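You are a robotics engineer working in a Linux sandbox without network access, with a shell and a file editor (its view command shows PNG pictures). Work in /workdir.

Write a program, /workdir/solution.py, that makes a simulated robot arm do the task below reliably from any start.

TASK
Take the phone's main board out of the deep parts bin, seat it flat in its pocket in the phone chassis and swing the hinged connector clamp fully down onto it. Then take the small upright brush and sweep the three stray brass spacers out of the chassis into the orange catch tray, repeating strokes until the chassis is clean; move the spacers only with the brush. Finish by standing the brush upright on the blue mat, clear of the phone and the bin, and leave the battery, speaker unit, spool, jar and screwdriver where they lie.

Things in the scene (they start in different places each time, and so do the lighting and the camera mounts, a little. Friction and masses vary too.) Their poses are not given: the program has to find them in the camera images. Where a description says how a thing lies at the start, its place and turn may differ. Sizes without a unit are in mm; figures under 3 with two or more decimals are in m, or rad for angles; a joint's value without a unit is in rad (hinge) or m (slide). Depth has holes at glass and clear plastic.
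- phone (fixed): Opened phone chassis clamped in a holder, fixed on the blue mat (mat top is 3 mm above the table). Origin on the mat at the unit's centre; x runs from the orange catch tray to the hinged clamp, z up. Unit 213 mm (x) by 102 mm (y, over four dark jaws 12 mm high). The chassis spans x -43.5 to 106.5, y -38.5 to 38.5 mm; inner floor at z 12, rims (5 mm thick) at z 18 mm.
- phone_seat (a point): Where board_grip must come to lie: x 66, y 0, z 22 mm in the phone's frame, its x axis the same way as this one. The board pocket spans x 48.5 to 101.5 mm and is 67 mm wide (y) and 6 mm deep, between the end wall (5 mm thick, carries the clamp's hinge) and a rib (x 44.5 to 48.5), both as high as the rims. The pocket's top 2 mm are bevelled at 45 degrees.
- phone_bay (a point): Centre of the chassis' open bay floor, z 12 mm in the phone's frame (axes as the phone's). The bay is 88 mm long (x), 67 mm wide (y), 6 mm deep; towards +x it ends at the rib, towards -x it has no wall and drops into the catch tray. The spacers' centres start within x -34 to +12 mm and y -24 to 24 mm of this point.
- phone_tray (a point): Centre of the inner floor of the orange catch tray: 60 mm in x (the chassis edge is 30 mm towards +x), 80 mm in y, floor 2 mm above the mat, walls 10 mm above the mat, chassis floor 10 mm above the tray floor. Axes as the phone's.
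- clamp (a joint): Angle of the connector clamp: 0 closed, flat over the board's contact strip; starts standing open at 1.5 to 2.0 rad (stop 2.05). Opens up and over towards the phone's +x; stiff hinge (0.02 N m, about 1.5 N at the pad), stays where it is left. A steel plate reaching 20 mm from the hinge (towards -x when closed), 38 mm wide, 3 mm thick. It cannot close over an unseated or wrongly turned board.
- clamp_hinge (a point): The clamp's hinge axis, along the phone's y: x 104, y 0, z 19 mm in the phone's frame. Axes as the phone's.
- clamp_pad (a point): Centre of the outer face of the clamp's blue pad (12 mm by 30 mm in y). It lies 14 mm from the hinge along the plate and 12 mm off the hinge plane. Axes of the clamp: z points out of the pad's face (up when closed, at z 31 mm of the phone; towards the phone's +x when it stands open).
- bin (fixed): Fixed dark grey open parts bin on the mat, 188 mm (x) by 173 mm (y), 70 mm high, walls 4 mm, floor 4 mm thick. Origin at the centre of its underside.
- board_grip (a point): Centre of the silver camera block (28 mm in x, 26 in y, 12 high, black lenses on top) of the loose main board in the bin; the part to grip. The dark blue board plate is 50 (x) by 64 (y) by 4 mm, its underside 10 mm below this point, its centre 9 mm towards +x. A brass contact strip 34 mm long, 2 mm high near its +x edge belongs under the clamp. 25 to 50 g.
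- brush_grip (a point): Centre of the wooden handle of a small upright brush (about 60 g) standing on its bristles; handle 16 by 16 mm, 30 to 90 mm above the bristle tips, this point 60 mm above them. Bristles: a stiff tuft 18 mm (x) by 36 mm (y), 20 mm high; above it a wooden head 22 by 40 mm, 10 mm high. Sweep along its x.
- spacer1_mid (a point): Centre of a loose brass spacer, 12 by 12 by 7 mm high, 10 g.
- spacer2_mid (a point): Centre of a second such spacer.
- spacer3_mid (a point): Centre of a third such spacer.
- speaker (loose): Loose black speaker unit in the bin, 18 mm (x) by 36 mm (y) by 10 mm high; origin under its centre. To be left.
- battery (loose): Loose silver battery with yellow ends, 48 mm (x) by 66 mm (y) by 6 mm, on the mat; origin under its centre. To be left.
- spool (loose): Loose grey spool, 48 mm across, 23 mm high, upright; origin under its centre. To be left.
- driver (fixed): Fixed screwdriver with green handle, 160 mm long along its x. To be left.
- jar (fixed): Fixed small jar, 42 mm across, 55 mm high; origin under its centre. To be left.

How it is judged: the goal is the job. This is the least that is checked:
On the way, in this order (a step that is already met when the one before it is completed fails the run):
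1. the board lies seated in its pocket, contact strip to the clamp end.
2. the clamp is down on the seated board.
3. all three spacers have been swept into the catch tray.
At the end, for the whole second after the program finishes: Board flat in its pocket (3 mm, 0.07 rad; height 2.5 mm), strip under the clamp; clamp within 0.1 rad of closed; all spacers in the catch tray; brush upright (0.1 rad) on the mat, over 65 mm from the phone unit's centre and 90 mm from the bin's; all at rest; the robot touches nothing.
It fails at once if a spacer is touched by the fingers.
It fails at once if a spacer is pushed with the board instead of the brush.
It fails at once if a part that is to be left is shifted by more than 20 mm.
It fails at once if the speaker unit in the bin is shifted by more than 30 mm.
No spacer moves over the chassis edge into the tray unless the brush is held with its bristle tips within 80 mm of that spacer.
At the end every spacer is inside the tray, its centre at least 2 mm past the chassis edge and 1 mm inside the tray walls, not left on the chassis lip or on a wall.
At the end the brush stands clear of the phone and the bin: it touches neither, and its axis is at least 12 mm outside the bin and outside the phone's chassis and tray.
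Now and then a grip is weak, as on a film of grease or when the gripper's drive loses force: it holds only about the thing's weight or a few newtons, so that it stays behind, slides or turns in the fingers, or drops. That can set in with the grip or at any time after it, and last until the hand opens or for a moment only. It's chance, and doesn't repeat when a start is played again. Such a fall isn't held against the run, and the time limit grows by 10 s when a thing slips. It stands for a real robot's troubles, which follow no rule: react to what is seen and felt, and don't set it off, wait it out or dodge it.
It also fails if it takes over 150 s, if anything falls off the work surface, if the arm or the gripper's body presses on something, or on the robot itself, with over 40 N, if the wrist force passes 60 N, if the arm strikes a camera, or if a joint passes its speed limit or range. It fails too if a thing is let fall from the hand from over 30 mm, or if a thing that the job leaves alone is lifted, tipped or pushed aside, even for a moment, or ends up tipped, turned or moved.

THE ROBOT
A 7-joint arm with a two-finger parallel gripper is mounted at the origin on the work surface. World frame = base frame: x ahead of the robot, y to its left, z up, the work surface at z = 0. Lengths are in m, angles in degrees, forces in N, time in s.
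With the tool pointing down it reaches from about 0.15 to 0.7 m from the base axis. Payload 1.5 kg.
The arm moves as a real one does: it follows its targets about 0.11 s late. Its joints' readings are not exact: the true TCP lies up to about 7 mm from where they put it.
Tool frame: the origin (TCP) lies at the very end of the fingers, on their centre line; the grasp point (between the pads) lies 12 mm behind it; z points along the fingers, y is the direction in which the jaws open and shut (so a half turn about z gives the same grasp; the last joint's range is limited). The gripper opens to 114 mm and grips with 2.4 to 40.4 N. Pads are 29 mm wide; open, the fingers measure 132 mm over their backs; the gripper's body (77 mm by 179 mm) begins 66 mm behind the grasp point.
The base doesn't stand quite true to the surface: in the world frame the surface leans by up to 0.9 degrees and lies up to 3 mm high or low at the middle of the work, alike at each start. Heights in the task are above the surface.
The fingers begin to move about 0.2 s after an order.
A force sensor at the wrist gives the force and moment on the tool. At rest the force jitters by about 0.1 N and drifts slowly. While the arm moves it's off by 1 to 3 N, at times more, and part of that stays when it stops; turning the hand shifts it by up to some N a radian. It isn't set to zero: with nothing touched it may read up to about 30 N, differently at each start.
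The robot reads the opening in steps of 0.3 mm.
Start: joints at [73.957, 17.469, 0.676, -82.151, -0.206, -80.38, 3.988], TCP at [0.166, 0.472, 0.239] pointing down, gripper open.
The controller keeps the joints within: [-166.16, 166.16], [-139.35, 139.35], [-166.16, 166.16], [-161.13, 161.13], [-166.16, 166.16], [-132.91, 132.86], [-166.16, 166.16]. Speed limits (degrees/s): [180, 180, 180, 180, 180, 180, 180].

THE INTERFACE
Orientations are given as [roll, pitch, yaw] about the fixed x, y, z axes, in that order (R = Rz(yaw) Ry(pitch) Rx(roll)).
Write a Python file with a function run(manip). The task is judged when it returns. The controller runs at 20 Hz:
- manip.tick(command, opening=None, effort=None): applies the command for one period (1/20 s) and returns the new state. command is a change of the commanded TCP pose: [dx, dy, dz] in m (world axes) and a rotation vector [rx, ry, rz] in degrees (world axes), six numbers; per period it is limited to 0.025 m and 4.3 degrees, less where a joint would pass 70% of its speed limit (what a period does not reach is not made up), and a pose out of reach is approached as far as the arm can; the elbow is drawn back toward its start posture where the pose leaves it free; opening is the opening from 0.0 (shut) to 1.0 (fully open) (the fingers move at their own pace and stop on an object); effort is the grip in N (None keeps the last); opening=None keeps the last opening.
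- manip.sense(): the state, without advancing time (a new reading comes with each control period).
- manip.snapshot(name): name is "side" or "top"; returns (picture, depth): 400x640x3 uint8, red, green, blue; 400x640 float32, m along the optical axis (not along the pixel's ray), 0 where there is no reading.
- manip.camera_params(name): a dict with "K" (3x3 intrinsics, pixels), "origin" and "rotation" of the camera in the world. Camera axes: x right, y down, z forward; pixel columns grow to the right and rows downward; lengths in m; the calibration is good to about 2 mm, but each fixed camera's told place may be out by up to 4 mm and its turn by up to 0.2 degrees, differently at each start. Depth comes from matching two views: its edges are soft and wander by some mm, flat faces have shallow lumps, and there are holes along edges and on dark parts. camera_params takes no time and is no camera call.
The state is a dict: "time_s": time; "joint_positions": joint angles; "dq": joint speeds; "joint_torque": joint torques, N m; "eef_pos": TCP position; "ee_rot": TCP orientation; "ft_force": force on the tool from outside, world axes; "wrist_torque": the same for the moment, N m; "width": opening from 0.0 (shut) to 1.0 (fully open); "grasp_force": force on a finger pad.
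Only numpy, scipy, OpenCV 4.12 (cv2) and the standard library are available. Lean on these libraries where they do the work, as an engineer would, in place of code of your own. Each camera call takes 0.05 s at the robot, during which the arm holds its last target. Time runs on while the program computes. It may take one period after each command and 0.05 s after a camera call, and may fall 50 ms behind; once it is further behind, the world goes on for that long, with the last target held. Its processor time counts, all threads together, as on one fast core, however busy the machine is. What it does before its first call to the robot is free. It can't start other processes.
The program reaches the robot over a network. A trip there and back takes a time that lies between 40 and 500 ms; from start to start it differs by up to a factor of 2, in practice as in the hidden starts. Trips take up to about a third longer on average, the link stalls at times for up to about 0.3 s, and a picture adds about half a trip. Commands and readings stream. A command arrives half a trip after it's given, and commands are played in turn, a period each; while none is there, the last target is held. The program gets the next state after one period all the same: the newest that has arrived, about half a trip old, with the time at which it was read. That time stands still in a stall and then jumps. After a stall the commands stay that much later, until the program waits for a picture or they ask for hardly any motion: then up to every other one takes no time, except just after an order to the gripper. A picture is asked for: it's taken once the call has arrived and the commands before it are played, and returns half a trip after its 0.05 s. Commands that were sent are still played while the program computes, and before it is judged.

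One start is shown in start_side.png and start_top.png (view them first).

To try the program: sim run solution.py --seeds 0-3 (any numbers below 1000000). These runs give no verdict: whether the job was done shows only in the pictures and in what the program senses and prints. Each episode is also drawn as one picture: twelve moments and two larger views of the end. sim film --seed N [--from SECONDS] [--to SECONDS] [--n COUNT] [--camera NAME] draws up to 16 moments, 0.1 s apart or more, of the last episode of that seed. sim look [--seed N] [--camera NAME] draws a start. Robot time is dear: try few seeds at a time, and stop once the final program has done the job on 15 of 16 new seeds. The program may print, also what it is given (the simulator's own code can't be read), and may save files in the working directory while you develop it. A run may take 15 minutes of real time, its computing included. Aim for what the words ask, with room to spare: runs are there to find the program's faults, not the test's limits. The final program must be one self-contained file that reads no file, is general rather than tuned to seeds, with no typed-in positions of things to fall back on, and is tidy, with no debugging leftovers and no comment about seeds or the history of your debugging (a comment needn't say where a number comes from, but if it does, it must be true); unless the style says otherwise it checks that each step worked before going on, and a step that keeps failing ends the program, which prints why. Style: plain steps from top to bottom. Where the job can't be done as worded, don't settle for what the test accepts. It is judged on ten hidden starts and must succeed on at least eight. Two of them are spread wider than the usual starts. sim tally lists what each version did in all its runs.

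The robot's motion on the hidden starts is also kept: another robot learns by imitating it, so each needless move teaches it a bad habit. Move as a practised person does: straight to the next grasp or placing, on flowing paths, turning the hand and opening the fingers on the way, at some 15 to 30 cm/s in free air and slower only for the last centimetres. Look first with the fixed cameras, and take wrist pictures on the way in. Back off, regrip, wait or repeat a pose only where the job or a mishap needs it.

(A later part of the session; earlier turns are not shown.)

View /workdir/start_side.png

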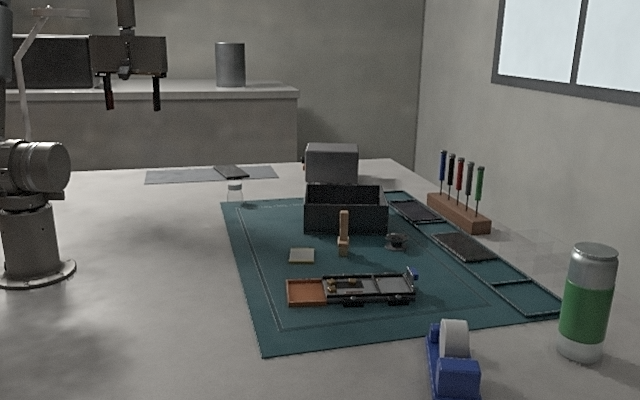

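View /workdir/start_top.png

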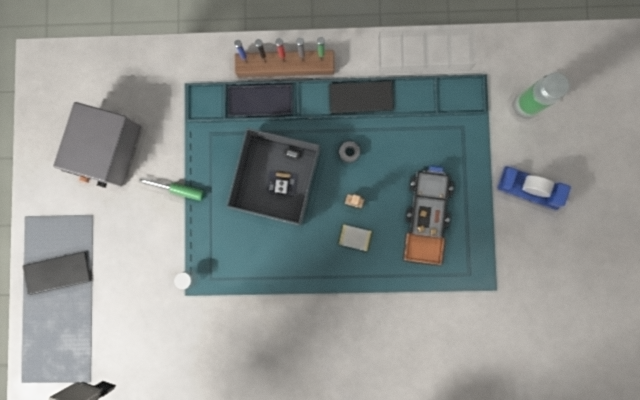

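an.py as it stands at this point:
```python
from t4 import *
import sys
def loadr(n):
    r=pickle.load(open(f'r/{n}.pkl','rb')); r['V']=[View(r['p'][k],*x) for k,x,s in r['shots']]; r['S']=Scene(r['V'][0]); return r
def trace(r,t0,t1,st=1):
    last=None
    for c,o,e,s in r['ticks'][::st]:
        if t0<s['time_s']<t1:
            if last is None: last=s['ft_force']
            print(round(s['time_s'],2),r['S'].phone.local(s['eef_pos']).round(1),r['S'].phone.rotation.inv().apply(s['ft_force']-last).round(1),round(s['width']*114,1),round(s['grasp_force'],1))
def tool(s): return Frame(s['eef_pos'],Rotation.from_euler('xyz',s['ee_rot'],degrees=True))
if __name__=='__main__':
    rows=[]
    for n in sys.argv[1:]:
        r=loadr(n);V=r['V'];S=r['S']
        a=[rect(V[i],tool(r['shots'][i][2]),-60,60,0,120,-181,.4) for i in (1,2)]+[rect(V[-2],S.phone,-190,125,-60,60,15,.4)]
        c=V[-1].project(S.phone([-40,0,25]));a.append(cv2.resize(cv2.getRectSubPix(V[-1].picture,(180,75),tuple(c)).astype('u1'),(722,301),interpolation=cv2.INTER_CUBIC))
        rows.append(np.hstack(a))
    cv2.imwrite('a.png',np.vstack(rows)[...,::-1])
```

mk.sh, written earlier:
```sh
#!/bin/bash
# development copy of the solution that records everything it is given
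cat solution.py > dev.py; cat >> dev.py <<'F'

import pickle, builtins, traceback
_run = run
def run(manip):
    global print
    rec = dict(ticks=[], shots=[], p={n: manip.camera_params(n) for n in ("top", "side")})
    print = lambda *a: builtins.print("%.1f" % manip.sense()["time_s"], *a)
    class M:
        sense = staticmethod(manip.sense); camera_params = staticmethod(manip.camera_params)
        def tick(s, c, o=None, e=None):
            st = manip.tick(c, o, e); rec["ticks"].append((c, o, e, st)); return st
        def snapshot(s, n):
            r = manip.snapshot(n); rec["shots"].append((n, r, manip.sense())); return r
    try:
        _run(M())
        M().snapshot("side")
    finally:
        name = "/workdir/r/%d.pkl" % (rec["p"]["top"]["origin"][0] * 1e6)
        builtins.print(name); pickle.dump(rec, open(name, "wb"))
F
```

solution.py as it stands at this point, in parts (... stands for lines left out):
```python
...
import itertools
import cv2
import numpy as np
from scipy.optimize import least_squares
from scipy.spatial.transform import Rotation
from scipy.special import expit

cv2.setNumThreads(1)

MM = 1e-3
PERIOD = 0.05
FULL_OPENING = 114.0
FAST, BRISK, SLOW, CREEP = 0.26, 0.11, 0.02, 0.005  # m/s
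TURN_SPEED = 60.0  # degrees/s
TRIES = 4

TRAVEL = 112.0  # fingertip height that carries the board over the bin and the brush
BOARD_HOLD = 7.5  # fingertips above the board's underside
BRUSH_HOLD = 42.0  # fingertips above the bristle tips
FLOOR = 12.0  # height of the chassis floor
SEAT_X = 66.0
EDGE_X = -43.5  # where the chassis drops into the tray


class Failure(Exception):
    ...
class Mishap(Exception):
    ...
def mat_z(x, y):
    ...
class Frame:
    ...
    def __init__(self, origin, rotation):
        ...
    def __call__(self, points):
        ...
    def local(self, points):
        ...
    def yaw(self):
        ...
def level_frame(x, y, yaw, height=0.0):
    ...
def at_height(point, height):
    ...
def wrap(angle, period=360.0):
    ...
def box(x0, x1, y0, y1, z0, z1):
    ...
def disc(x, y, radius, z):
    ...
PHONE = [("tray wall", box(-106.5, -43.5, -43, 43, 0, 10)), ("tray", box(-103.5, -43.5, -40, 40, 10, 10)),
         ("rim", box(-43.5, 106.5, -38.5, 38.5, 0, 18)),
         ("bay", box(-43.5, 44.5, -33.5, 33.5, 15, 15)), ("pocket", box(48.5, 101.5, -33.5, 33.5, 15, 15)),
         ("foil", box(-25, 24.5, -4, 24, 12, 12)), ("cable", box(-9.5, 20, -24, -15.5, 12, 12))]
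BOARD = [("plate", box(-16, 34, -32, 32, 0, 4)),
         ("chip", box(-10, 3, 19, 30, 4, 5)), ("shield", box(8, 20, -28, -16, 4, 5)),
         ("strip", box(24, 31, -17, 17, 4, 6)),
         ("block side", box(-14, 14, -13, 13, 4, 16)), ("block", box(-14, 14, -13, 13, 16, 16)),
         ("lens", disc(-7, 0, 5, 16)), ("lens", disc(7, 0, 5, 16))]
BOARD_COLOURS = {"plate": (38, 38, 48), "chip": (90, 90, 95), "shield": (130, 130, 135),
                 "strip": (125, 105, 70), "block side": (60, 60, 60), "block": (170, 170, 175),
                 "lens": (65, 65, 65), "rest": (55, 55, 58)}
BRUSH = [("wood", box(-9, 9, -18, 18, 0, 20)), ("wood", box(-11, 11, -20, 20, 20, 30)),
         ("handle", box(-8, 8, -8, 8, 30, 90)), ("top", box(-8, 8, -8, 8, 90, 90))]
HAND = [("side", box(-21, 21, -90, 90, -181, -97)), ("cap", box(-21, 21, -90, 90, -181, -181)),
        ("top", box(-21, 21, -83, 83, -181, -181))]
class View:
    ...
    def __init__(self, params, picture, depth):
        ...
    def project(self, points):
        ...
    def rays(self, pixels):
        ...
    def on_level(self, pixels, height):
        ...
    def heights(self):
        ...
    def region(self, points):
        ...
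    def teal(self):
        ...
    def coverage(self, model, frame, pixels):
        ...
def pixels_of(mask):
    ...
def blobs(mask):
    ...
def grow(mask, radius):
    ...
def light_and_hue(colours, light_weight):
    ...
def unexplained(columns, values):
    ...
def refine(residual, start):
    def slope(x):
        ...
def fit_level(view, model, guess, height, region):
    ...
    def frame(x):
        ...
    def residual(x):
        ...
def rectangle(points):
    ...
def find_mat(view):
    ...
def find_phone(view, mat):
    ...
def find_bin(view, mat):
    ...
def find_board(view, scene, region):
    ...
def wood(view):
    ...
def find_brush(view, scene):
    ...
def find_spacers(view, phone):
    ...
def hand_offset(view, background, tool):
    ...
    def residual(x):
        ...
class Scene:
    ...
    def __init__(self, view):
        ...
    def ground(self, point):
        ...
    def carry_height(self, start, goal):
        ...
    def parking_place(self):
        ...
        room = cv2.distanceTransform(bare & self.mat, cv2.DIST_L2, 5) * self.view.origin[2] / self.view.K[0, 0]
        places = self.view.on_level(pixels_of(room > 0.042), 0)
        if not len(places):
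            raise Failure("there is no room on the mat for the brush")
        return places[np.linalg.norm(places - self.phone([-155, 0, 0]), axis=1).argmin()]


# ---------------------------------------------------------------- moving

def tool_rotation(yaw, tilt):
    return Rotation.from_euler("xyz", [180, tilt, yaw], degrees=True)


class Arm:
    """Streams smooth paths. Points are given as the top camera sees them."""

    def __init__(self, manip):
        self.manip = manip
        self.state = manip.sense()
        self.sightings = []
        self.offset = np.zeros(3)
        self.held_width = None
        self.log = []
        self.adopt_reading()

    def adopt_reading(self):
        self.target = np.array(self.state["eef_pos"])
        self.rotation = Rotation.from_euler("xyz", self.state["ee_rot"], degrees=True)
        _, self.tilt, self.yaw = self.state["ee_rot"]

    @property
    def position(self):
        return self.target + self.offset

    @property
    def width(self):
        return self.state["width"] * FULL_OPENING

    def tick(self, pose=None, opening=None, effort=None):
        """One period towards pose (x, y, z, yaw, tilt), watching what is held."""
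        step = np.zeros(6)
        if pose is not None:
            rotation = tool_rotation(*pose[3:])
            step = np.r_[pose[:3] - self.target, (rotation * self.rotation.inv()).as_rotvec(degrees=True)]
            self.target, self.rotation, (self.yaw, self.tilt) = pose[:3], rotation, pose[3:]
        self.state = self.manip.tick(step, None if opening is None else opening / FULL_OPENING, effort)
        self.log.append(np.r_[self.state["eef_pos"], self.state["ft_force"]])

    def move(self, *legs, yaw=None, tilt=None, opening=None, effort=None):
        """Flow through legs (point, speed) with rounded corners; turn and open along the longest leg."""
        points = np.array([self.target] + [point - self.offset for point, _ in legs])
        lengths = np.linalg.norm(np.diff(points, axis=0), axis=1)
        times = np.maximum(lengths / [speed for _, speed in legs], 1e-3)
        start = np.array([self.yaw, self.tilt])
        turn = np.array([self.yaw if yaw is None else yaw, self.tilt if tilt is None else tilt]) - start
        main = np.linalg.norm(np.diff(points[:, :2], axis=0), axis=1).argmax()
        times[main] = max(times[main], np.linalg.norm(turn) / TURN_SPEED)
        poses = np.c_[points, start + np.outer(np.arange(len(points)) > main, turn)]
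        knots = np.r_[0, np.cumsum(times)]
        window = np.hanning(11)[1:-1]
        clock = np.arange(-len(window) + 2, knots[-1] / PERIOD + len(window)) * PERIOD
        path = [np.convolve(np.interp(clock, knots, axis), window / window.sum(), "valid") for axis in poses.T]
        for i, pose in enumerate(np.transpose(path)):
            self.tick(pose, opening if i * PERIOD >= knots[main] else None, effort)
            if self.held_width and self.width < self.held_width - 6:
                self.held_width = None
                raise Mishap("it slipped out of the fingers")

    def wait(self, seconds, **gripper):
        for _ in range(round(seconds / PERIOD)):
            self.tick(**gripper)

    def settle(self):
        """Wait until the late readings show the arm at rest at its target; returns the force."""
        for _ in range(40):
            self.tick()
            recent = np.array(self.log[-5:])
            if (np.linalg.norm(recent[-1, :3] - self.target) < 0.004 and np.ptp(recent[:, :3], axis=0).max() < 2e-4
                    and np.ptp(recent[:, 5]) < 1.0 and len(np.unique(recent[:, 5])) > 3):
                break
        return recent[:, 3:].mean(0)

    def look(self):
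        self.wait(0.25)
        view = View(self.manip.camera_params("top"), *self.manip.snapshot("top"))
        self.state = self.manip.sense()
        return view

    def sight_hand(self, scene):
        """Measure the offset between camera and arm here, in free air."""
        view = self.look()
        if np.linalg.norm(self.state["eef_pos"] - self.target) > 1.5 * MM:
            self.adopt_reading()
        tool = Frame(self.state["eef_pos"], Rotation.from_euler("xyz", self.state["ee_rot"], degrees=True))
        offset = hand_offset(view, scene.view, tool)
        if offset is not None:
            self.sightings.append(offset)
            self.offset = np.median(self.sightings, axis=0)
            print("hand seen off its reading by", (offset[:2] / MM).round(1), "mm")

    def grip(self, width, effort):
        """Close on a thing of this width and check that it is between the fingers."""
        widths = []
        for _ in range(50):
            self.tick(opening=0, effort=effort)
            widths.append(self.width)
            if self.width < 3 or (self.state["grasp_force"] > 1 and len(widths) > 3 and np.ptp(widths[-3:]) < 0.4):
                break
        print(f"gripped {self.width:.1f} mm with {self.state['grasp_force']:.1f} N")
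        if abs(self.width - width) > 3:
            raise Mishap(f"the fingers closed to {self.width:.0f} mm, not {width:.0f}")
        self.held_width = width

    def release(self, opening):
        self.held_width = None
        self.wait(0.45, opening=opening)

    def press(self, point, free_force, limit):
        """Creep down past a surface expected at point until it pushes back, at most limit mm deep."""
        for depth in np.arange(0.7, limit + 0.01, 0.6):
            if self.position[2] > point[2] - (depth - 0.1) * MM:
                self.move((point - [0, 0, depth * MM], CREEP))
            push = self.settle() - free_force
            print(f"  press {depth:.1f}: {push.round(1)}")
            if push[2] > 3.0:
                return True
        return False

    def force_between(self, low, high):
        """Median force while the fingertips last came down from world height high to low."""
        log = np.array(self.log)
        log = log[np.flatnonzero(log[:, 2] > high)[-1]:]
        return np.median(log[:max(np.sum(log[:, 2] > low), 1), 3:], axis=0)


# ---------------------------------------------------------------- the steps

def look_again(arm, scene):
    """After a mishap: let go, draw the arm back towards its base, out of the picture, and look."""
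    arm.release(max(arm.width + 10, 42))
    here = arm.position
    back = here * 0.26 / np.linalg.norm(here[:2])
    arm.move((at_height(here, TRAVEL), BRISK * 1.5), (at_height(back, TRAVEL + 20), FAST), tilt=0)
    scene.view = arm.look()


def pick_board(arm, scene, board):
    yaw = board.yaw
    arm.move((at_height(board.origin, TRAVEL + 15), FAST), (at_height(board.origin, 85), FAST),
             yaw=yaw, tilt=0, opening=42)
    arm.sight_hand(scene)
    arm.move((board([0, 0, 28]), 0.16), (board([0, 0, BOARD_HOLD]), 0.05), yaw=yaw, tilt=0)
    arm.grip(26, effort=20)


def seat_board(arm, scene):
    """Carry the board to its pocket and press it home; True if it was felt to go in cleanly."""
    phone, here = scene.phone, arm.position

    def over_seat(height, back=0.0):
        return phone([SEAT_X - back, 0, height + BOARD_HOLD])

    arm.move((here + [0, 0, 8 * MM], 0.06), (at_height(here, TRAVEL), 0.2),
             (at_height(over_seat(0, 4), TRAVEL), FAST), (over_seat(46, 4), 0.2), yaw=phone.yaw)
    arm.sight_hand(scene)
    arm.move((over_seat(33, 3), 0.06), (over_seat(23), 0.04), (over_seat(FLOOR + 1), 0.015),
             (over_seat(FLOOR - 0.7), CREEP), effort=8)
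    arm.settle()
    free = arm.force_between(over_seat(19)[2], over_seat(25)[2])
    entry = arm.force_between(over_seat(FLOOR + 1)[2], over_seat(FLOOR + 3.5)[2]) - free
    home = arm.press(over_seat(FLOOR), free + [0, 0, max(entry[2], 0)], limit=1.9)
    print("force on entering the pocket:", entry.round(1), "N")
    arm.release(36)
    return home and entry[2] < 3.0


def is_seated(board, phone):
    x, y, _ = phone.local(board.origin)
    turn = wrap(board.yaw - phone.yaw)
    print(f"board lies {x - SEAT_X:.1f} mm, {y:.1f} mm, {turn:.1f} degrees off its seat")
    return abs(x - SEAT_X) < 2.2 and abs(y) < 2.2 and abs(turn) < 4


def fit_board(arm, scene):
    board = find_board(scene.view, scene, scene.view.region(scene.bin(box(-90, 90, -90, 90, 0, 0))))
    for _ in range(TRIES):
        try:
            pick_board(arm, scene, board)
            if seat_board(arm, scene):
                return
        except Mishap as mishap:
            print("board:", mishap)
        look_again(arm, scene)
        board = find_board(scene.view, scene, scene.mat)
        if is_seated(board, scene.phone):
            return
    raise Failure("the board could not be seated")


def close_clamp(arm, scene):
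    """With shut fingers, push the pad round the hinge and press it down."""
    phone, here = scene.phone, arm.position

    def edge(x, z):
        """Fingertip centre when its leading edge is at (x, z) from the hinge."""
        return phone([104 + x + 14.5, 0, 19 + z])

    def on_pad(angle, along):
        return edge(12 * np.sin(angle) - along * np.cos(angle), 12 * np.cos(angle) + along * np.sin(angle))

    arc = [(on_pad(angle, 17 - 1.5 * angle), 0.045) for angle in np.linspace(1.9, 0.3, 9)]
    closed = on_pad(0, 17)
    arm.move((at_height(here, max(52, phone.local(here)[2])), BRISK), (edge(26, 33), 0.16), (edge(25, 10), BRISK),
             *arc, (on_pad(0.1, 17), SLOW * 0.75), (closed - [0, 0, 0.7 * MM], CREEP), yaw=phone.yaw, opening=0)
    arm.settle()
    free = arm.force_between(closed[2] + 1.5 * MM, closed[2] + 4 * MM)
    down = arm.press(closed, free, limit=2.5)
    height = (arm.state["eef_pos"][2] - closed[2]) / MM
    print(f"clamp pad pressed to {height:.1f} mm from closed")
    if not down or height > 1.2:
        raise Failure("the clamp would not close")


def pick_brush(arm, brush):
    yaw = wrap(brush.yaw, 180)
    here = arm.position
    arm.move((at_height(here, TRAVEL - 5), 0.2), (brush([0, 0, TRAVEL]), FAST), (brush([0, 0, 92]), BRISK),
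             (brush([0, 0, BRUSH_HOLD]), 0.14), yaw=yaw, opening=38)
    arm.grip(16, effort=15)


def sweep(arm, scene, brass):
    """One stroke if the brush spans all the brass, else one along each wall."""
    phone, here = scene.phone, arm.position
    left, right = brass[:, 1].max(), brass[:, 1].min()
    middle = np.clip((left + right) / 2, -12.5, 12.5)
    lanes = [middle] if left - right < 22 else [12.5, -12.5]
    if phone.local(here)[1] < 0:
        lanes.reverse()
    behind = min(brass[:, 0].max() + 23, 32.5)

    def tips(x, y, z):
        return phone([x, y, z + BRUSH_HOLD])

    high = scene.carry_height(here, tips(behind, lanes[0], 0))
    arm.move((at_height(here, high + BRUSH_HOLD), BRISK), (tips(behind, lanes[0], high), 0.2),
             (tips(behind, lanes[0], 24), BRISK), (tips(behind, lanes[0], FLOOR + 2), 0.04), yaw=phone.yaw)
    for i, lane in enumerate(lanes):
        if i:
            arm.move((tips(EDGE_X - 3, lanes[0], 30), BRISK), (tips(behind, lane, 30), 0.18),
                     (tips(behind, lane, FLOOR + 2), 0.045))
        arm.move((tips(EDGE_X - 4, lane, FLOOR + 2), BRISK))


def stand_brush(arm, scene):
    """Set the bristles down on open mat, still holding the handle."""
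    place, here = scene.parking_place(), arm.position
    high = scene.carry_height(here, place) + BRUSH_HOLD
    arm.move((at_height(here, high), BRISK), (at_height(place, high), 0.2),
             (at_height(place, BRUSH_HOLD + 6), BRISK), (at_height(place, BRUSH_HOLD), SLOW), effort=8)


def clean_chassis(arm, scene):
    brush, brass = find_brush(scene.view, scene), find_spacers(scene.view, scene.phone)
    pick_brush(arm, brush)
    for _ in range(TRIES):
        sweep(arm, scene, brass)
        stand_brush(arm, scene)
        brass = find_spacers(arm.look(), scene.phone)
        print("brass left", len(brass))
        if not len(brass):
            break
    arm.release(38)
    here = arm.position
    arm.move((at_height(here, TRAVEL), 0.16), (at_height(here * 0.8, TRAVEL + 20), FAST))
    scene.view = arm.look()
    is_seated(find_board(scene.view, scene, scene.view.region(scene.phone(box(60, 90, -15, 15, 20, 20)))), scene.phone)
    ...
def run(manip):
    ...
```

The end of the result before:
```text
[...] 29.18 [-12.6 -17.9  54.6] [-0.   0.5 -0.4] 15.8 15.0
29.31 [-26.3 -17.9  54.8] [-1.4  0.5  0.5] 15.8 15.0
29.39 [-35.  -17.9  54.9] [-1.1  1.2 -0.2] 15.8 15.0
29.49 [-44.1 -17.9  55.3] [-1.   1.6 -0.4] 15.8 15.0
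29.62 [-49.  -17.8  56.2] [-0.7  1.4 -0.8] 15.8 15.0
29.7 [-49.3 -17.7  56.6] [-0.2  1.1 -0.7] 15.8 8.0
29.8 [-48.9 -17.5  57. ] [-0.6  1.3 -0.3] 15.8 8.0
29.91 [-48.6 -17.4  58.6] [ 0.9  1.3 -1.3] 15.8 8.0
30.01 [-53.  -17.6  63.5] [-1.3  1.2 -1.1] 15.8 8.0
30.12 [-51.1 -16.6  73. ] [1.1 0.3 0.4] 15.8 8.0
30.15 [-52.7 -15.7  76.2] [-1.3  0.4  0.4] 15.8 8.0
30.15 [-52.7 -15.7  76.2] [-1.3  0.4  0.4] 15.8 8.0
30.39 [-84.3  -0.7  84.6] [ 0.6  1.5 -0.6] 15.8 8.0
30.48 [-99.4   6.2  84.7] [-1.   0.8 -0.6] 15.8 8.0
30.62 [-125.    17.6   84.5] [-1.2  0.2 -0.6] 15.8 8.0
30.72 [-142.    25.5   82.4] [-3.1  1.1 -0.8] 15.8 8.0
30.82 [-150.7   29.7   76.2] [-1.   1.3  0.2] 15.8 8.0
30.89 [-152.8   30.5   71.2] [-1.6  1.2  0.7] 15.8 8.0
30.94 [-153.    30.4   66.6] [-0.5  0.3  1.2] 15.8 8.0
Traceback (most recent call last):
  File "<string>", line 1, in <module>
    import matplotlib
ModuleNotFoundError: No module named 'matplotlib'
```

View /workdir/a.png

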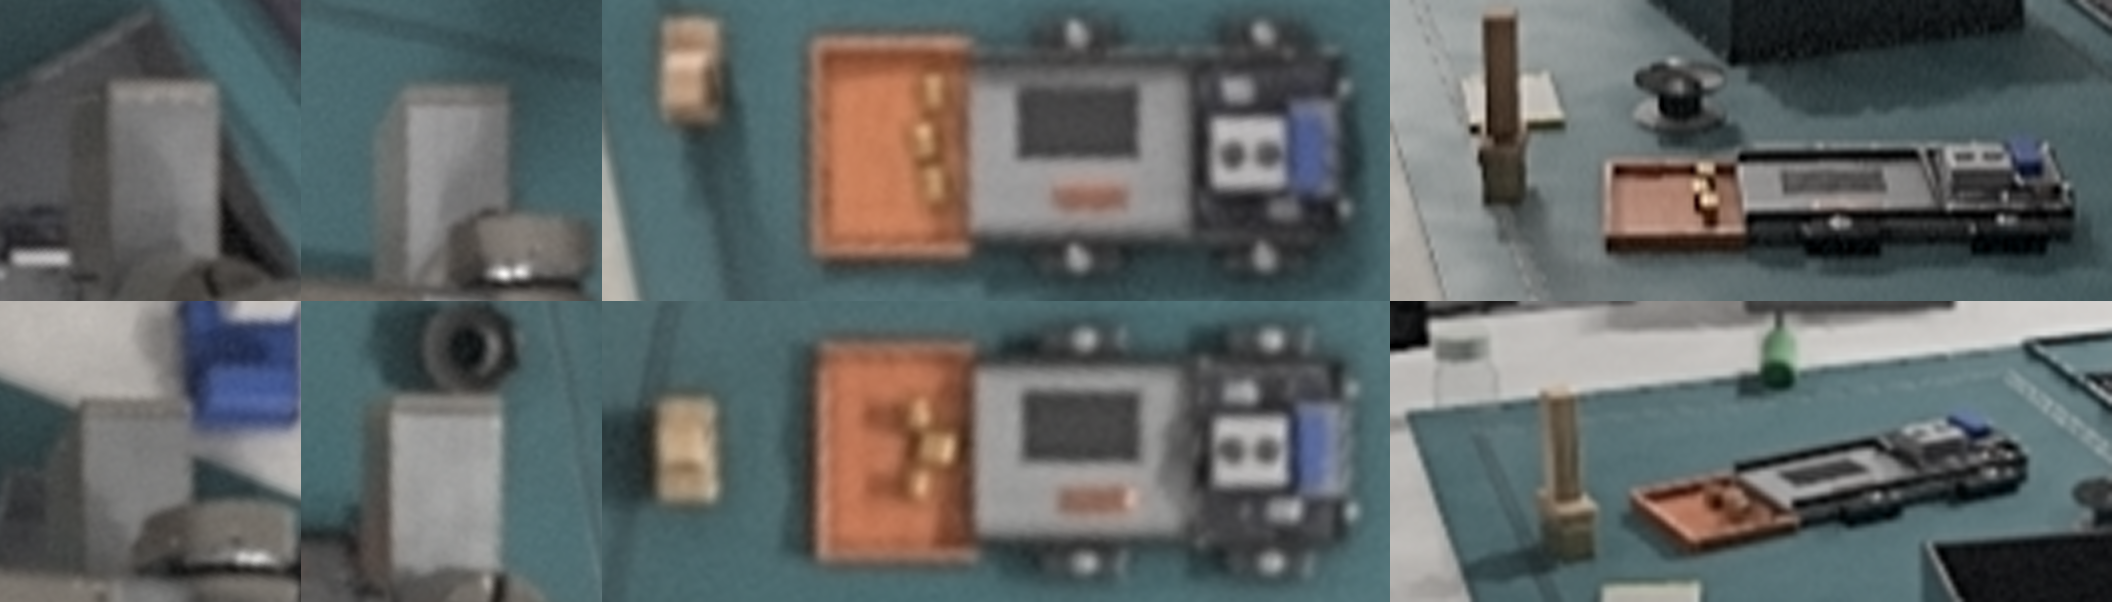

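```bash
cd /workdir; cat > pl.py <<'E'
from an import *
def plot(n,t0=0,t1=99):
    r=pickle.load(open(f'r/{n}.pkl','rb'));T=r['ticks']
    C=np.cumsum([c[:3] for c,_,_,_ in T],0)*1e3+[165.7,471.7,238.5];P=np.array([s['eef_pos'] for *_,s in T])*1e3;t=np.array([s['time_s'] for *_,s in T])
    Q=np.array([s['joint_positions'] for *_,s in T]);F=np.array([s['ft_force'] for *_,s in T])
    # distance to commanded path within the last 30 ticks
    E=[]
    for i in range(len(T)):
        seg=C[max(0,i-25):i+1]; seg=np.vstack([np.linspace(a,b,20) for a,b in zip(seg[:-1],seg[1:])]+[seg]); d=P[i]-seg;E.append(d[np.linalg.norm(d,axis=1).argmin()])
    E=np.array(E);m=(t>t0)&(t<t1);W=2000;im=np.full((800,W,3),255,'u1');x=(t-t[m][0])/np.ptp(t[m])*W
    def ln(y,y0,k,c): cv2.polylines(im,[np.c_[x,y0-k*y][m].astype('i4')],False,c,1,cv2.LINE_AA)
    for k in range(-5,6): cv2.line(im,(0,150+k*25),(W,150+k*25),(220,)*3 if k else (0,0,0))
    for s in range(int(t[m][0])+1,int(t[m][-1])+1):
        xx=int((s-t[m][0])/np.ptp(t[m])*W);cv2.line(im,(xx,0),(xx,800),(230,)*3);cv2.putText(im,str(s),(xx,12),0,.4,(0,0,0))
    for j,c in enumerate([(0,0,255),(0,160,0),(255,0,0)]): ln(E[:,j],150,25,c);ln(F[:,j]-F[0,j],400,8,c)
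    ln(P[:,2],620,1,(0,0,0));ln(np.array([s['width'] for *_,s in T]),620,114,(200,0,200))
    for j,c in zip((0,2,4),[(0,0,255),(0,160,0),(255,0,0)]): ln(np.array([s['dq'][j] for *_,s in T]),710,4,c)
    for k,_,s in r['shots']:
        i=np.searchsorted(t,s['time_s'])-1; print(round(s['time_s'],1),(s['eef_pos']*1e3-C[i]).round(2))
    return im
if __name__=='__main__': cv2.imwrite('a.png',np.vstack([plot(n,1) for n in sys.argv[1:]]))
E
python3 pl.py 494396 479512
```

View /workdir/a.png

```text
0.6 [-161.77  515.7    97.73]
4.6 [-0.2   0.43 -1.12]
10.8 [ 0.27  0.02 -0.98]
32.1 [-0.11  0.11 -0.15]
34.8 [ 1.1  -0.07  0.05]
35.8 [-0.01 -0.09  0.04]
0.5 [-173.05  406.64   99.24]
5.5 [-0.17  0.15 -1.61]
11.4 [ 0.36 -0.66  0.18]
19.8 [1.53 0.5  0.51]
38.1 [0.55 0.11 0.22]
40.8 [ 0.92  0.33 -0.01]
41.6 [0.03 0.05 0.02]
```

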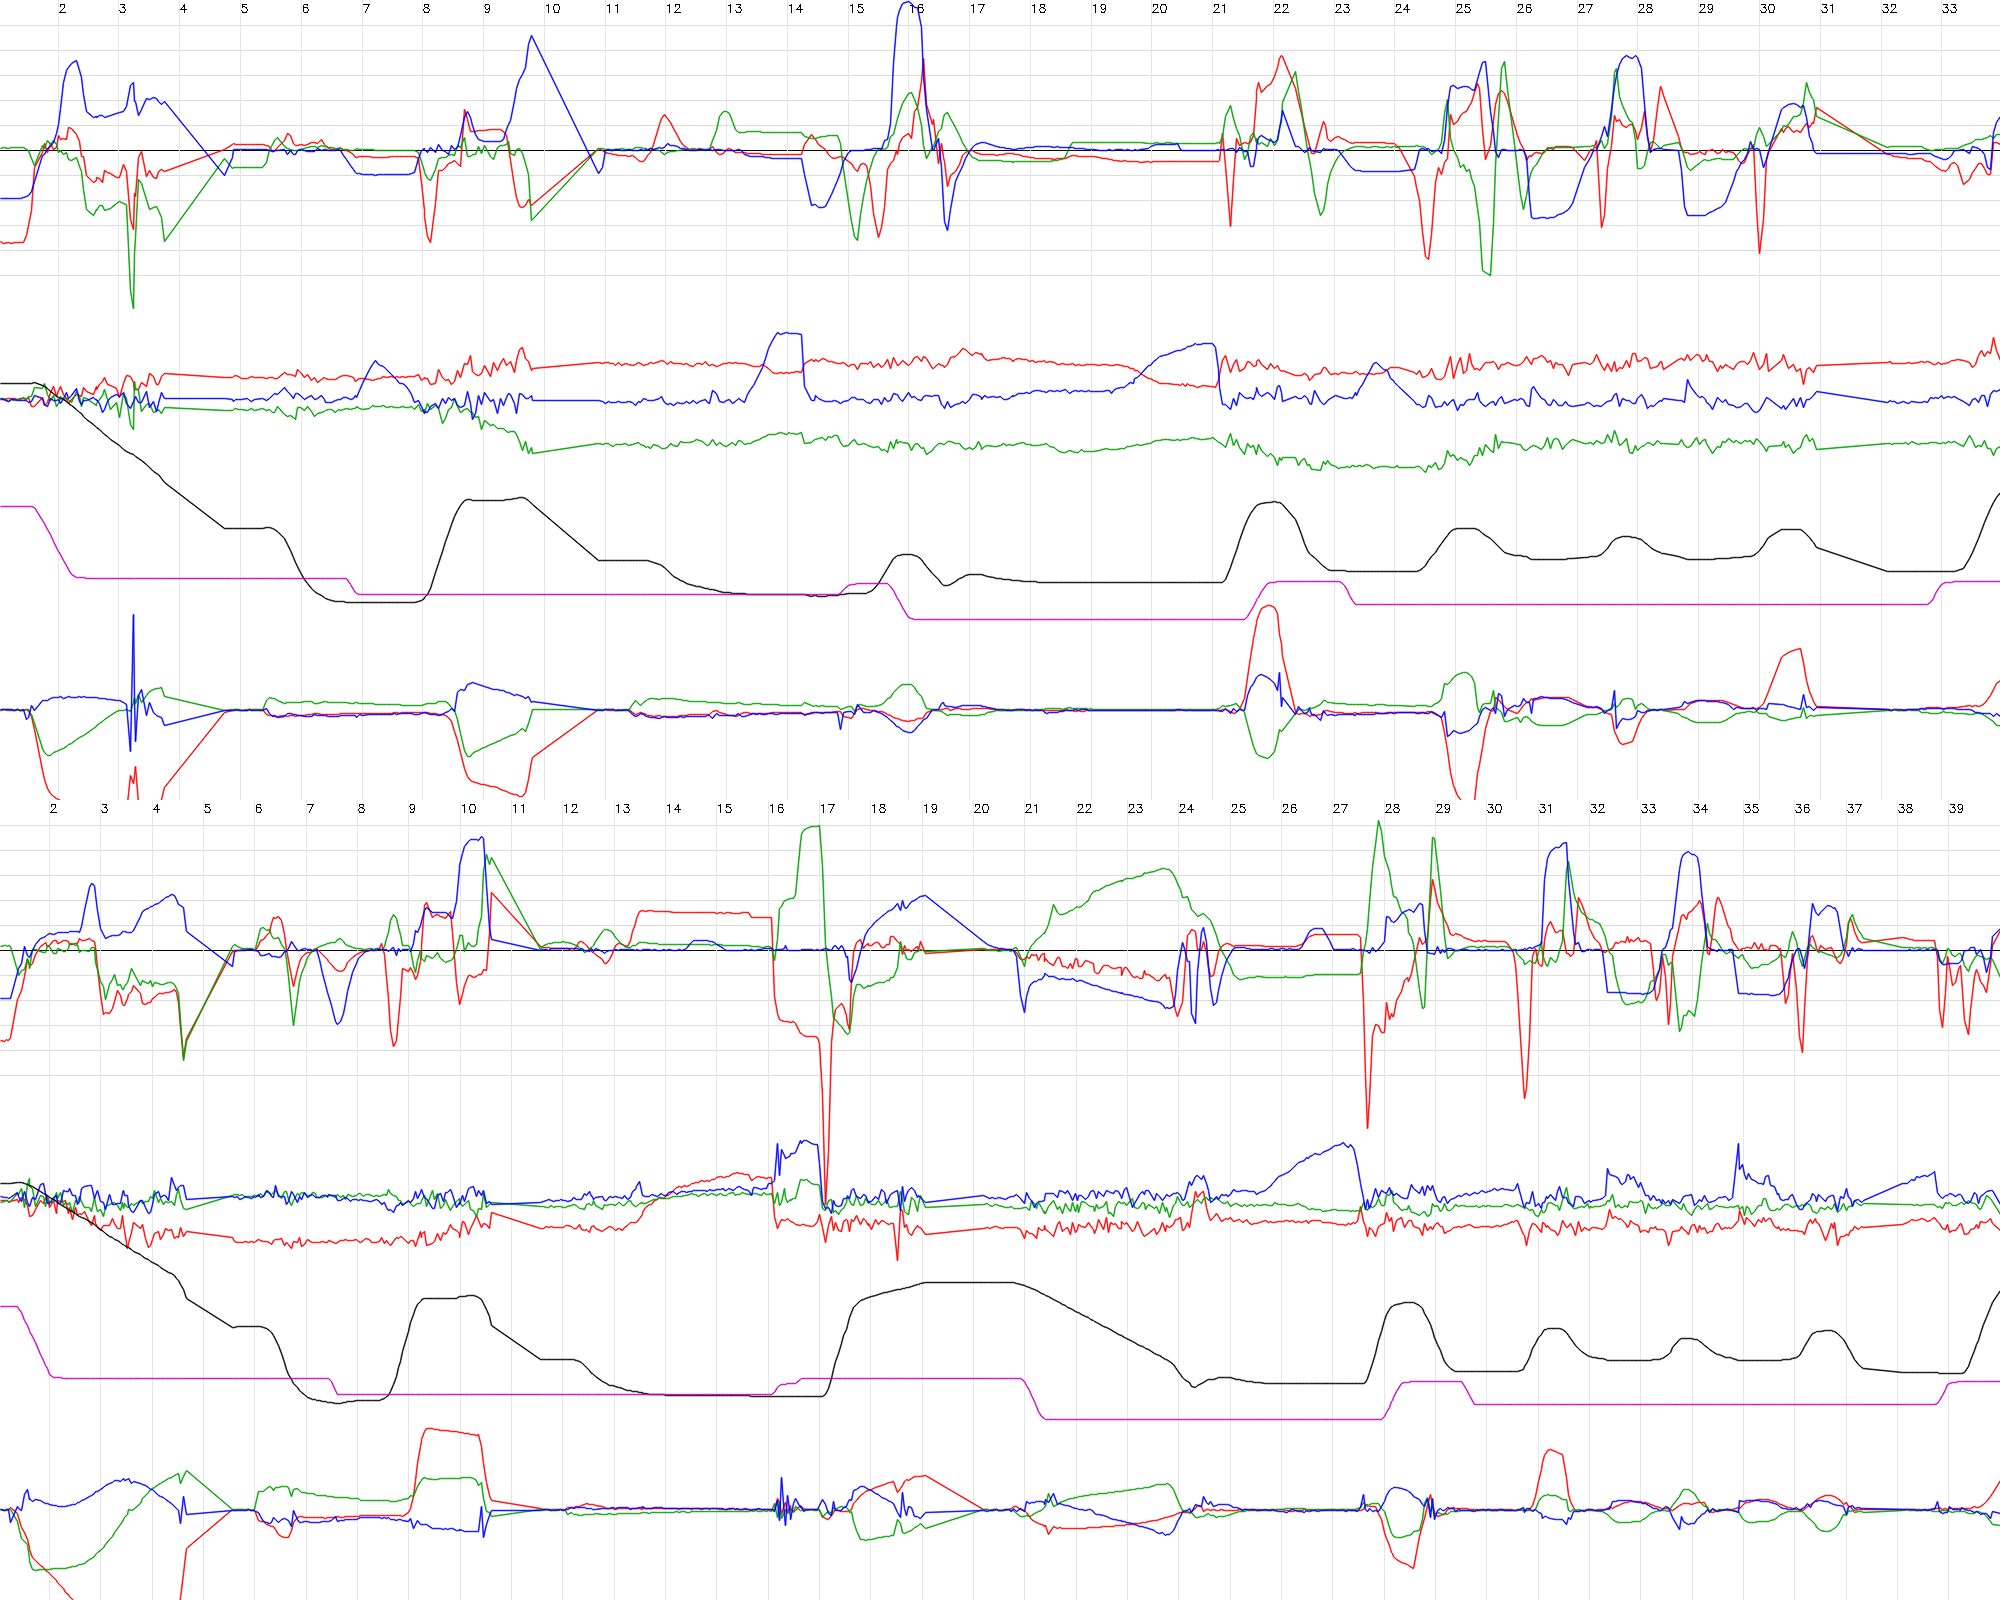

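```bash
cd /workdir; python3 - <<'E'
s=open('solution.py').read()
a=s.index('# ---------------------------------------------------------------- moving')
s=s[:a]+'''# ---------------------------------------------------------------- moving

def tool_rotation(yaw, tilt):
    return Rotation.from_euler("xyz", [180, tilt, yaw], degrees=True)


class Arm:
    """Streams smooth paths. Points are given as the top camera sees them."""

    def __init__(self, manip):
        self.manip = manip
        self.state = manip.sense()
        self.target, self.yaw, self.tilt = np.array(START), START_YAW, 0.0
        self.offset = None
        self.held_width = None
        self.log = []

    def seen(self, reading):
        return reading if self.offset is None else reading + self.offset

    @property
    def position(self):
        return self.seen(self.target)

    @property
    def width(self):
        return self.state["width"] * FULL_OPENING

    def tick(self, pose=None, opening=None, effort=None):
        """One period towards pose (x, y, z, yaw, tilt)."""
        step = np.zeros(6)
        if pose is not None:
            turn = tool_rotation(*pose[3:]) * tool_rotation(self.yaw, self.tilt).inv()
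            step = np.r_[pose[:3] - self.target, turn.as_rotvec(degrees=True)]
            self.target, (self.yaw, self.tilt) = pose[:3], pose[3:]
        self.state = self.manip.tick(step, None if opening is None else opening / FULL_OPENING, effort)
        self.log.append((self.state["eef_pos"][2], self.state["ft_force"][2]))

    def move(self, *legs, yaw=None, tilt=None, opening=None, effort=None):
        """Flow through legs (point, speed) with rounded corners; turn and open along the widest leg."""
        points = np.array([self.position] + [point for point, _ in legs]) - (self.position - self.target)
        steps = np.diff(points, axis=0)
        times = np.maximum(np.linalg.norm(steps, axis=1) / [speed for _, speed in legs], 1e-3)
        start = np.array([self.yaw, self.tilt])
        turn = np.array([self.yaw if yaw is None else yaw, self.tilt if tilt is None else tilt]) - start
        main = np.linalg.norm(steps[:, :2], axis=1).argmax()
        times[main] = max(times[main], np.linalg.norm(turn) / TURN_SPEED)
        poses = np.c_[points, start + np.outer(np.arange(len(points)) > main, turn)]
        knots = np.r_[0, np.cumsum(times)]
        window = np.hanning(12)[1:-1]
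        clock = np.arange(-len(window) + 2, knots[-1] / PERIOD + len(window)) * PERIOD
        path = [np.convolve(np.interp(clock, knots, axis), window / window.sum(), "valid") for axis in poses.T]
        for i, pose in enumerate(np.transpose(path)):
            self.tick(pose, opening if i * PERIOD >= knots[main] else None, effort)
            self.check_grip()

    def check_grip(self):
        if self.held_width and self.width < self.held_width - 6:
            self.held_width = None
            raise Mishap("it slipped out of the fingers")

    def wait(self, seconds, until=lambda: False, **gripper):
        """Hold still for at most this long; True if the awaited thing happened."""
        for _ in range(round(seconds / PERIOD)):
            self.tick(**gripper)
            if until():
                return True
        return False

    def look(self, camera="top"):
        view = View(self.manip.camera_params(camera), *self.manip.snapshot(camera))
        self.state = self.manip.sense()
        return view

    def sight_hand(self, scene):
        """Measure the offset between camera and arm here, in free air."""
        self.wait(0.3)
        view = self.look()
        tool = Frame(self.state["eef_pos"], Rotation.from_euler("xyz", self.state["ee_rot"], degrees=True))
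        if np.linalg.norm(tool.origin - self.target) > 5 * MM:
            self.target = tool.origin
        offset = hand_offset(view, scene.view, tool)
        if offset is None:
            return
        print("hand seen off its reading by", (offset[:2] / MM).round(1), "mm")
        if self.offset is not None:
            # The jaws centre what they hold, so the new sighting counts for more in their direction.
            offset = self.offset + tool.rotation.apply(tool.rotation.inv().apply(offset - self.offset) * [0.5, 0.8, 0])
        self.offset = offset

    def grip(self, thing, width, effort):
        """Close on a thing of this width; returns where the fingertips are from its origin (mm)."""
        self.wait(2.5, lambda: self.width < width + 1.5, opening=0, effort=effort)
        x, _, z = level_frame(*thing.origin[:2], self.yaw).rotation.inv().apply(self.seen(self.state["eef_pos"]) - thing.origin)
        self.wait(0.15)
        print(f"gripped {self.width:.1f} mm with {self.state['grasp_force']:.1f} N at {x / MM:.1f} {z / MM:.1f}")
        if abs(self.width - width) > 3:
            raise Mishap(f"the fingers closed to {self.width:.0f} mm, not {width:.0f}")
        self.held_width = width
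        return np.array([x, 0, z]) / MM

    def release(self, opening):
        """Open, and wait until the fingers are felt to have let go."""
        self.held_width, before = None, self.width
        self.wait(1.5, lambda: self.width > min(before + 1, opening - 1), opening=opening)

    def descent(self, level):
        """The last way down to a world height: height above it (mm) and upward force (N)."""
        z, force = np.array(self.log).T
        first = np.flatnonzero(z > level + 7 * MM)[-1]
        return (z[first:] - level) / MM, force[first:] - np.median(force[first - 4:first + 1])


# ---------------------------------------------------------------- the steps

def look_again(arm, scene):
    """Let go, draw the arm back towards its base, clear of the things, and look."""
    arm.release(max(arm.width + 10, 38))
    here = arm.position
    back = here * min(0.28 / np.linalg.norm(here[:2]), 1)
    arm.move((at_height(here, TRAVEL), 0.17), (at_height(back, TRAVEL + 20), FAST), tilt=0)
    scene.view = arm.look()


def pick_board(arm, scene, board):
    arm.move((board([0, 0, TRAVEL + 10]), FAST), (board([0, 0, 95]), 0.15), (board([0, 0, 70]), 0.08),
             yaw=board.yaw, tilt=0, opening=42)
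    arm.sight_hand(scene)
    arm.move((board([0, 0, 28]), 0.13), (board([0, 0, BOARD_HOLD + 4]), 0.05), (board([0, 0, BOARD_HOLD]), 0.012))
    return arm.grip(board, 26, effort=20)


def seat_board(arm, scene, hold):
    """Carry the board to its pocket, press it home and let go; True if it was felt to go in cleanly."""
    phone, here = scene.phone, arm.position

    def over_seat(height, back=0.0):
        return phone(hold + [SEAT_X - back, 0, height])

    arm.move((here + [0, 0, 6 * MM], 0.04), (at_height(here, TRAVEL), 0.2),
             (at_height(over_seat(0, 4), TRAVEL), FAST), (over_seat(70, 4), 0.16), (over_seat(46, 4), 0.07),
             yaw=phone.yaw)
    arm.sight_hand(scene)
    arm.move((over_seat(33, 3), 0.06), (over_seat(24), 0.035), (over_seat(FLOOR - 1.5), 0.014), effort=8)
    arm.wait(0.2)
    arm.release(38)
    height, force = arm.descent(over_seat(FLOOR)[2])
    entry = force[height > 1.2].max()
    home = force[abs(height) < 1.2].max(initial=0)
    print(f"push on the board: {entry:.1f} N on its way into the pocket, {home:.1f} N on the floor; min {height.min():.1f}")
    return entry < 3.5 and home > entry + 1.5


def is_seated(board, phone):
    x, y, _ = phone.local(board.origin)
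    turn = wrap(board.yaw - phone.yaw)
    print(f"board lies {x - SEAT_X:.1f} mm, {y:.1f} mm, {turn:.1f} degrees off its seat")
    return abs(x - SEAT_X) < 2.5 and abs(y) < 2.5 and abs(turn) < 4


def fit_board(arm, scene):
    board = find_board(scene.view, scene, scene.view.region(scene.bin(box(-90, 90, -90, 90, 0, 0))))
    for _ in range(TRIES):
        try:
            if seat_board(arm, scene, pick_board(arm, scene, board)):
                return
        except Mishap as mishap:
            print("board:", mishap)
        look_again(arm, scene)
        board = find_board(scene.view, scene, scene.mat)
        if is_seated(board, scene.phone):
            return
    raise Failure("the board could not be seated")


def close_clamp(arm, scene):
    """With shut fingers, push the pad round the hinge and press it down."""
    phone, here = scene.phone, arm.position

    def edge(x, z):
        """Fingertip centre when its leading edge is at (x, z) from the hinge."""
        return phone([104 + x + 14.5, 0, 19 + z])

    def on_pad(angle):
        along = 17 - 1.5 * angle
        return edge(12 * np.sin(angle) - along * np.cos(angle), 12 * np.cos(angle) + along * np.sin(angle))

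    closed = on_pad(0)
    arc = [(on_pad(angle), 0.04) for angle in np.linspace(1.8, 0.3, 9)]
    arm.move((at_height(here, max(50, phone.local(here)[2])), BRISK), (edge(28, 33), 0.2), (edge(28, 11), 0.08),
             *arc, (closed - [0, 0, 2 * MM], 0.015), yaw=phone.yaw, opening=0)
    arm.wait(2.5, lambda: arm.descent(closed[2])[1][-1] > 4)
    height, force = arm.descent(closed[2])
    print(f"clamp pad pressed with {force[-1]:.1f} N, {height[-1]:.1f} mm above closed")
    if force[-1] < 4 or abs(height[-1]) > 1.2:
        raise Failure("the clamp would not close")


def pick_brush(arm, brush):
    here = arm.position
    arm.move((here + [0, 0, 4 * MM], 0.04), (at_height(here, TRAVEL - 5), 0.2), (brush([0, 0, TRAVEL]), FAST),
             (brush([0, 0, BRUSH_HOLD + 14]), 0.14), (brush([0, 0, BRUSH_HOLD]), 0.04),
             yaw=wrap(brush.yaw, 180), opening=38)
    return arm.grip(brush, 16, effort=25)


def sweep(arm, scene, spacers, hold):
    """One stroke if the brush spans all the spacers, else one along each wall."""
    phone, here = scene.phone, arm.position
    left, right = spacers[:, 1].max(), spacers[:, 1].min()
    lanes = [np.clip((left + right) / 2, -12.5, 12.5)] if left - right < 22 else [12.5, -12.5]
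    if phone.local(here)[1] < 0:
        lanes.reverse()
    behind = min(spacers[:, 0].max() + 25, 33.5)

    def tips(x, y, z):
        return phone(hold + [x, y, z])

    def stroke(lane):
        return [(tips(behind, lane, 22), 0.08), (tips(behind, lane, FLOOR + 3), 0.022),
                (tips(EDGE_X - 8, lane, FLOOR + 3), BRISK)]

    high = scene.carry_height(here, tips(behind, lanes[0], 0))
    arm.move((at_height(here, high + hold[2]), BRISK), (tips(behind, lanes[0], high), 0.2), *stroke(lanes[0]),
             yaw=phone.yaw)
    for lane in lanes[1:]:
        arm.move((tips(EDGE_X - 8, lanes[0], 30), BRISK), (tips(behind, lane, 30), 0.18), *stroke(lane))


def stand_brush(arm, scene, hold):
    """Set the bristles down on open mat, still holding the handle."""
    place, here = scene.parking_place(), arm.position
    high = scene.carry_height(here, place) + hold[2]
    arm.move((at_height(here, high), BRISK), (at_height(place, high), 0.2),
             (at_height(place, hold[2] + 8), BRISK), (at_height(place, hold[2]), SLOW))


def clean_chassis(arm, scene):
    brush, spacers = scene.brush, find_spacers(scene.view, scene.phone)
    hold = pick_brush(arm, brush)
    for _ in range(TRIES):
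        sweep(arm, scene, spacers, hold)
        stand_brush(arm, scene, hold)
        spacers = find_spacers(arm.look(), scene.phone)
        print("brass left", len(spacers))
        if not len(spacers):
            break
    look_again(arm, scene)
    is_seated(find_board(scene.view, scene, scene.view.region(scene.phone(box(60, 90, -15, 15, 20, 20)))), scene.phone)
    find_brush(scene.view, scene)


def run(manip):
    try:
        arm = Arm(manip)
        scene = Scene(arm.look())
        scene.brush = find_brush(scene.view, scene)
        fit_board(arm, scene)
        close_clamp(arm, scene)
        clean_chassis(arm, scene)
        print("done")
    except (Failure, Mishap) as failure:
        print("stopped:", failure)
'''
s=s.replace('TRIES = 4\n','TRIES = 4\nSTART, START_YAW = (0.1657, 0.4717, 0.2385), 70.64  # the pose the controller holds at first\n')
s=s.replace('BOARD_HOLD = 7.5','BOARD_HOLD = 8.5').replace("FAST, BRISK, SLOW, CREEP = 0.26, 0.11, 0.02, 0.005","FAST, BRISK, SLOW = 0.26, 0.11, 0.02")
open('solution.py','w').write(s)
E
./mk.sh; sim run dev.py --seeds 2-9 | grep -v 'drawn\|printed'
```

```text
seed 2: ran (36.73 s, 0.6 s of it while the program computed)
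  peaks (forces smoothed over 0.04 s; joint_speed as a share of its limit): {'wrist_N': 6.39, 'joint_speed': 0.27}
    0.8 brush: fit 0.86
    0.9 board: match 0.90, fit 0.93
    5.2 hand seen off its reading by [3.  2.7] mm
    7.7 gripped 25.8 mm with 20.0 N at -0.5 6.7
    12.0 hand seen off its reading by [4.1 2.6] mm
    14.9 push on the board: 0.4 N on its way into the pocket, 6.7 N on the floor; min -0.9
    18.4 clamp pad pressed with 4.4 N, 0.1 mm above closed
    22.5 gripped 15.8 mm with 25.0 N at -1.4 41.2
    31.1 brass left 0
    34.4 board: match 0.72, fit 0.78
    34.4 board lies -0.8 mm, 0.4 mm, 1.0 degrees off its seat
    34.4 brush: fit 0.86
    34.4 done
    /workdir/r/489208.pkl
seed 3: ran (33.77 s, 0.62 s of it while the program computed)
  peaks (forces smoothed over 0.04 s; joint_speed as a share of its limit): {'wrist_N': 10.46, 'joint_speed': 0.33}
    0.7 brush: fit 0.81
    0.8 board: match 0.88, fit 0.91
    5.3 hand seen off its reading by [1.  0.7] mm
    7.7 gripped 25.8 mm with 20.0 N at -0.6 7.0
    11.6 hand seen off its reading by [-1.1 -0.7] mm
    14.4 push on the board: 2.9 N on its way into the pocket, 6.2 N on the floor; min -0.5
    17.8 clamp pad pressed with 4.6 N, 0.1 mm above closed
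    21.1 gripped 15.8 mm with 25.0 N at -0.5 41.7
    28.8 brass left 0
    31.6 board: match 0.73, fit 0.72
    31.6 board lies -0.6 mm, 1.1 mm, 0.8 degrees off its seat
    31.6 brush: fit 0.79
    31.6 done
    /workdir/r/502479.pkl
seed 4: ran (36.69 s, 0.59 s of it while the program computed)
  peaks (forces smoothed over 0.04 s; joint_speed as a share of its limit): {'wrist_N': 6.91, 'joint_speed': 0.28}
    0.8 brush: fit 0.82
    0.9 board: match 0.90, fit 0.92
    5.0 hand seen off its reading by [-2.6  4.4] mm
    7.7 gripped 25.8 mm with 20.0 N at -0.6 6.7
    12.2 hand seen off its reading by [-4.   3.8] mm
    15.2 push on the board: 1.1 N on its way into the pocket, 7.3 N on the floor; min -1.9
    18.8 clamp pad pressed with 4.5 N, 0.2 mm above closed
    22.5 gripped 15.8 mm with 25.0 N at -1.0 41.0
    30.9 brass left 0
    34.2 board: match 0.71, fit 0.76
    34.2 board lies -0.4 mm, 0.6 mm, 0.3 degrees off its seat
    34.2 brush: fit 0.82
    34.2 done
    /workdir/r/480186.pkl
seed 5: ran (37.39 s, 0.62 s of it while the program computed)
  peaks (forces smoothed over 0.04 s; joint_speed as a share of its limit): {'wrist_N': 6.81, 'joint_speed': 0.28}
    0.8 brush: fit 0.88
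    0.9 board: match 0.87, fit 0.92
    6.3 hand seen off its reading by [-2.3  7.3] mm
    8.9 gripped 25.8 mm with 20.0 N at -0.9 5.9
    13.4 hand seen off its reading by [-1.7  1.5] mm
    16.4 push on the board: 2.8 N on its way into the pocket, 6.2 N on the floor; min -1.1
    19.9 clamp pad pressed with 4.3 N, 0.1 mm above closed
    23.5 gripped 15.8 mm with 25.0 N at 0.1 41.9
    31.5 brass left 0
    34.9 board: match 0.78, fit 0.80
    34.9 board lies 0.2 mm, -0.4 mm, 1.1 degrees off its seat
    35.0 brush: fit 0.71
    35.0 done
    /workdir/r/488370.pkl
seed 6: ran (35.66 s, 0.53 s of it while the program computed)
  peaks (forces smoothed over 0.04 s; joint_speed as a share of its limit): {'wrist_N': 5.53, 'joint_speed': 0.33}
    0.7 brush: fit 0.91
    0.8 board: match 0.84, fit 0.91
    4.9 hand seen off its reading by [-1.7 -0.1] mm
    7.6 gripped 25.8 mm with 20.0 N at -0.3 6.8
    11.8 hand seen off its reading by [-2.1  2.1] mm
    14.9 push on the board: 0.7 N on its way into the pocket, 6.2 N on the floor; min -2.7
    18.4 clamp pad pressed with 4.2 N, 0.0 mm above closed
    21.9 gripped 15.8 mm with 25.0 N at 0.0 41.8
    29.9 brass left 0
    33.2 board: match 0.76, fit 0.82
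    33.2 board lies -1.4 mm, -0.7 mm, -0.2 degrees off its seat
    33.2 brush: fit 0.78
    33.2 done
    /workdir/r/516427.pkl
seed 7: ran (35.52 s, 0.89 s of it while the program computed)
  peaks (forces smoothed over 0.04 s; joint_speed as a share of its limit): {'wrist_N': 10.37, 'joint_speed': 0.3}
    0.6 brush: fit 0.87
    0.6 board: match 0.91, fit 0.94
    5.7 hand seen off its reading by [-1.2  3.9] mm
    8.1 gripped 25.8 mm with 20.0 N at -0.6 6.8
    12.7 hand seen off its reading by [-3.9  1.7] mm
    15.6 push on the board: 10.5 N on its way into the pocket, 0.0 N on the floor; min 2.4
    19.1 board: match 0.77, fit 0.77
    19.1 board lies -0.5 mm, -9.7 mm, -1.5 degrees off its seat
    22.5 hand seen off its reading by [-4.   1.1] mm
    24.9 gripped 25.8 mm with 25.2 N at 1.5 9.9
    27.6 hand seen off its reading by [-3.9  1. ] mm
    30.4 push on the board: 0.3 N on its way into the pocket, 6.1 N on the floor; min -0.6
    33.4 clamp pad pressed with 6.8 N, 4.2 mm above closed
    33.4 stopped: the clamp would not close
    /workdir/r/476703.pkl
seed 8: ran (34.53 s, 0.59 s of it while the program computed)
  peaks (forces smoothed over 0.04 s; joint_speed as a share of its limit): {'wrist_N': 5.84, 'joint_speed': 0.32}
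    0.6 brush: fit 0.89
    0.7 board: match 0.90, fit 0.92
    5.0 hand seen off its reading by [-0.6  0.5] mm
    7.4 gripped 25.8 mm with 20.0 N at -0.5 6.0
    11.3 hand seen off its reading by [-0.5  1.2] mm
    14.0 push on the board: 0.1 N on its way into the pocket, 6.1 N on the floor; min -1.2
    17.4 clamp pad pressed with 4.6 N, 0.0 mm above closed
    21.3 gripped 15.8 mm with 25.0 N at 0.3 41.5
    29.5 brass left 0
    32.4 board: match 0.71, fit 0.74
    32.4 board lies -1.1 mm, 0.3 mm, 0.1 degrees off its seat
    32.5 brush: fit 0.79
    32.5 done
    /workdir/r/510432.pkl
seed 9: ran (25.64 s, 0.36 s of it while the program computed)
  peaks (forces smoothed over 0.04 s; joint_speed as a share of its limit): {'wrist_N': 28.34, 'joint_speed': 0.33}
    0.5 brush: fit 0.83
    0.6 board: match 0.89, fit 0.91
    5.2 hand seen off its reading by [4.4 4.6] mm
    7.6 gripped 25.8 mm with 20.0 N at -0.8 6.2
    11.5 hand seen off its reading by [3.8 3.8] mm
    14.3 push on the board: 3.0 N on its way into the pocket, 6.3 N on the floor; min -0.7
    17.6 clamp pad pressed with 4.7 N, 0.3 mm above closed
    21.0 gripped 16.1 mm with 25.0 N at 0.3 42.0
    23.6 stopped: it slipped out of the fingers
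    /workdir/r/487598.pkl
8 run
```

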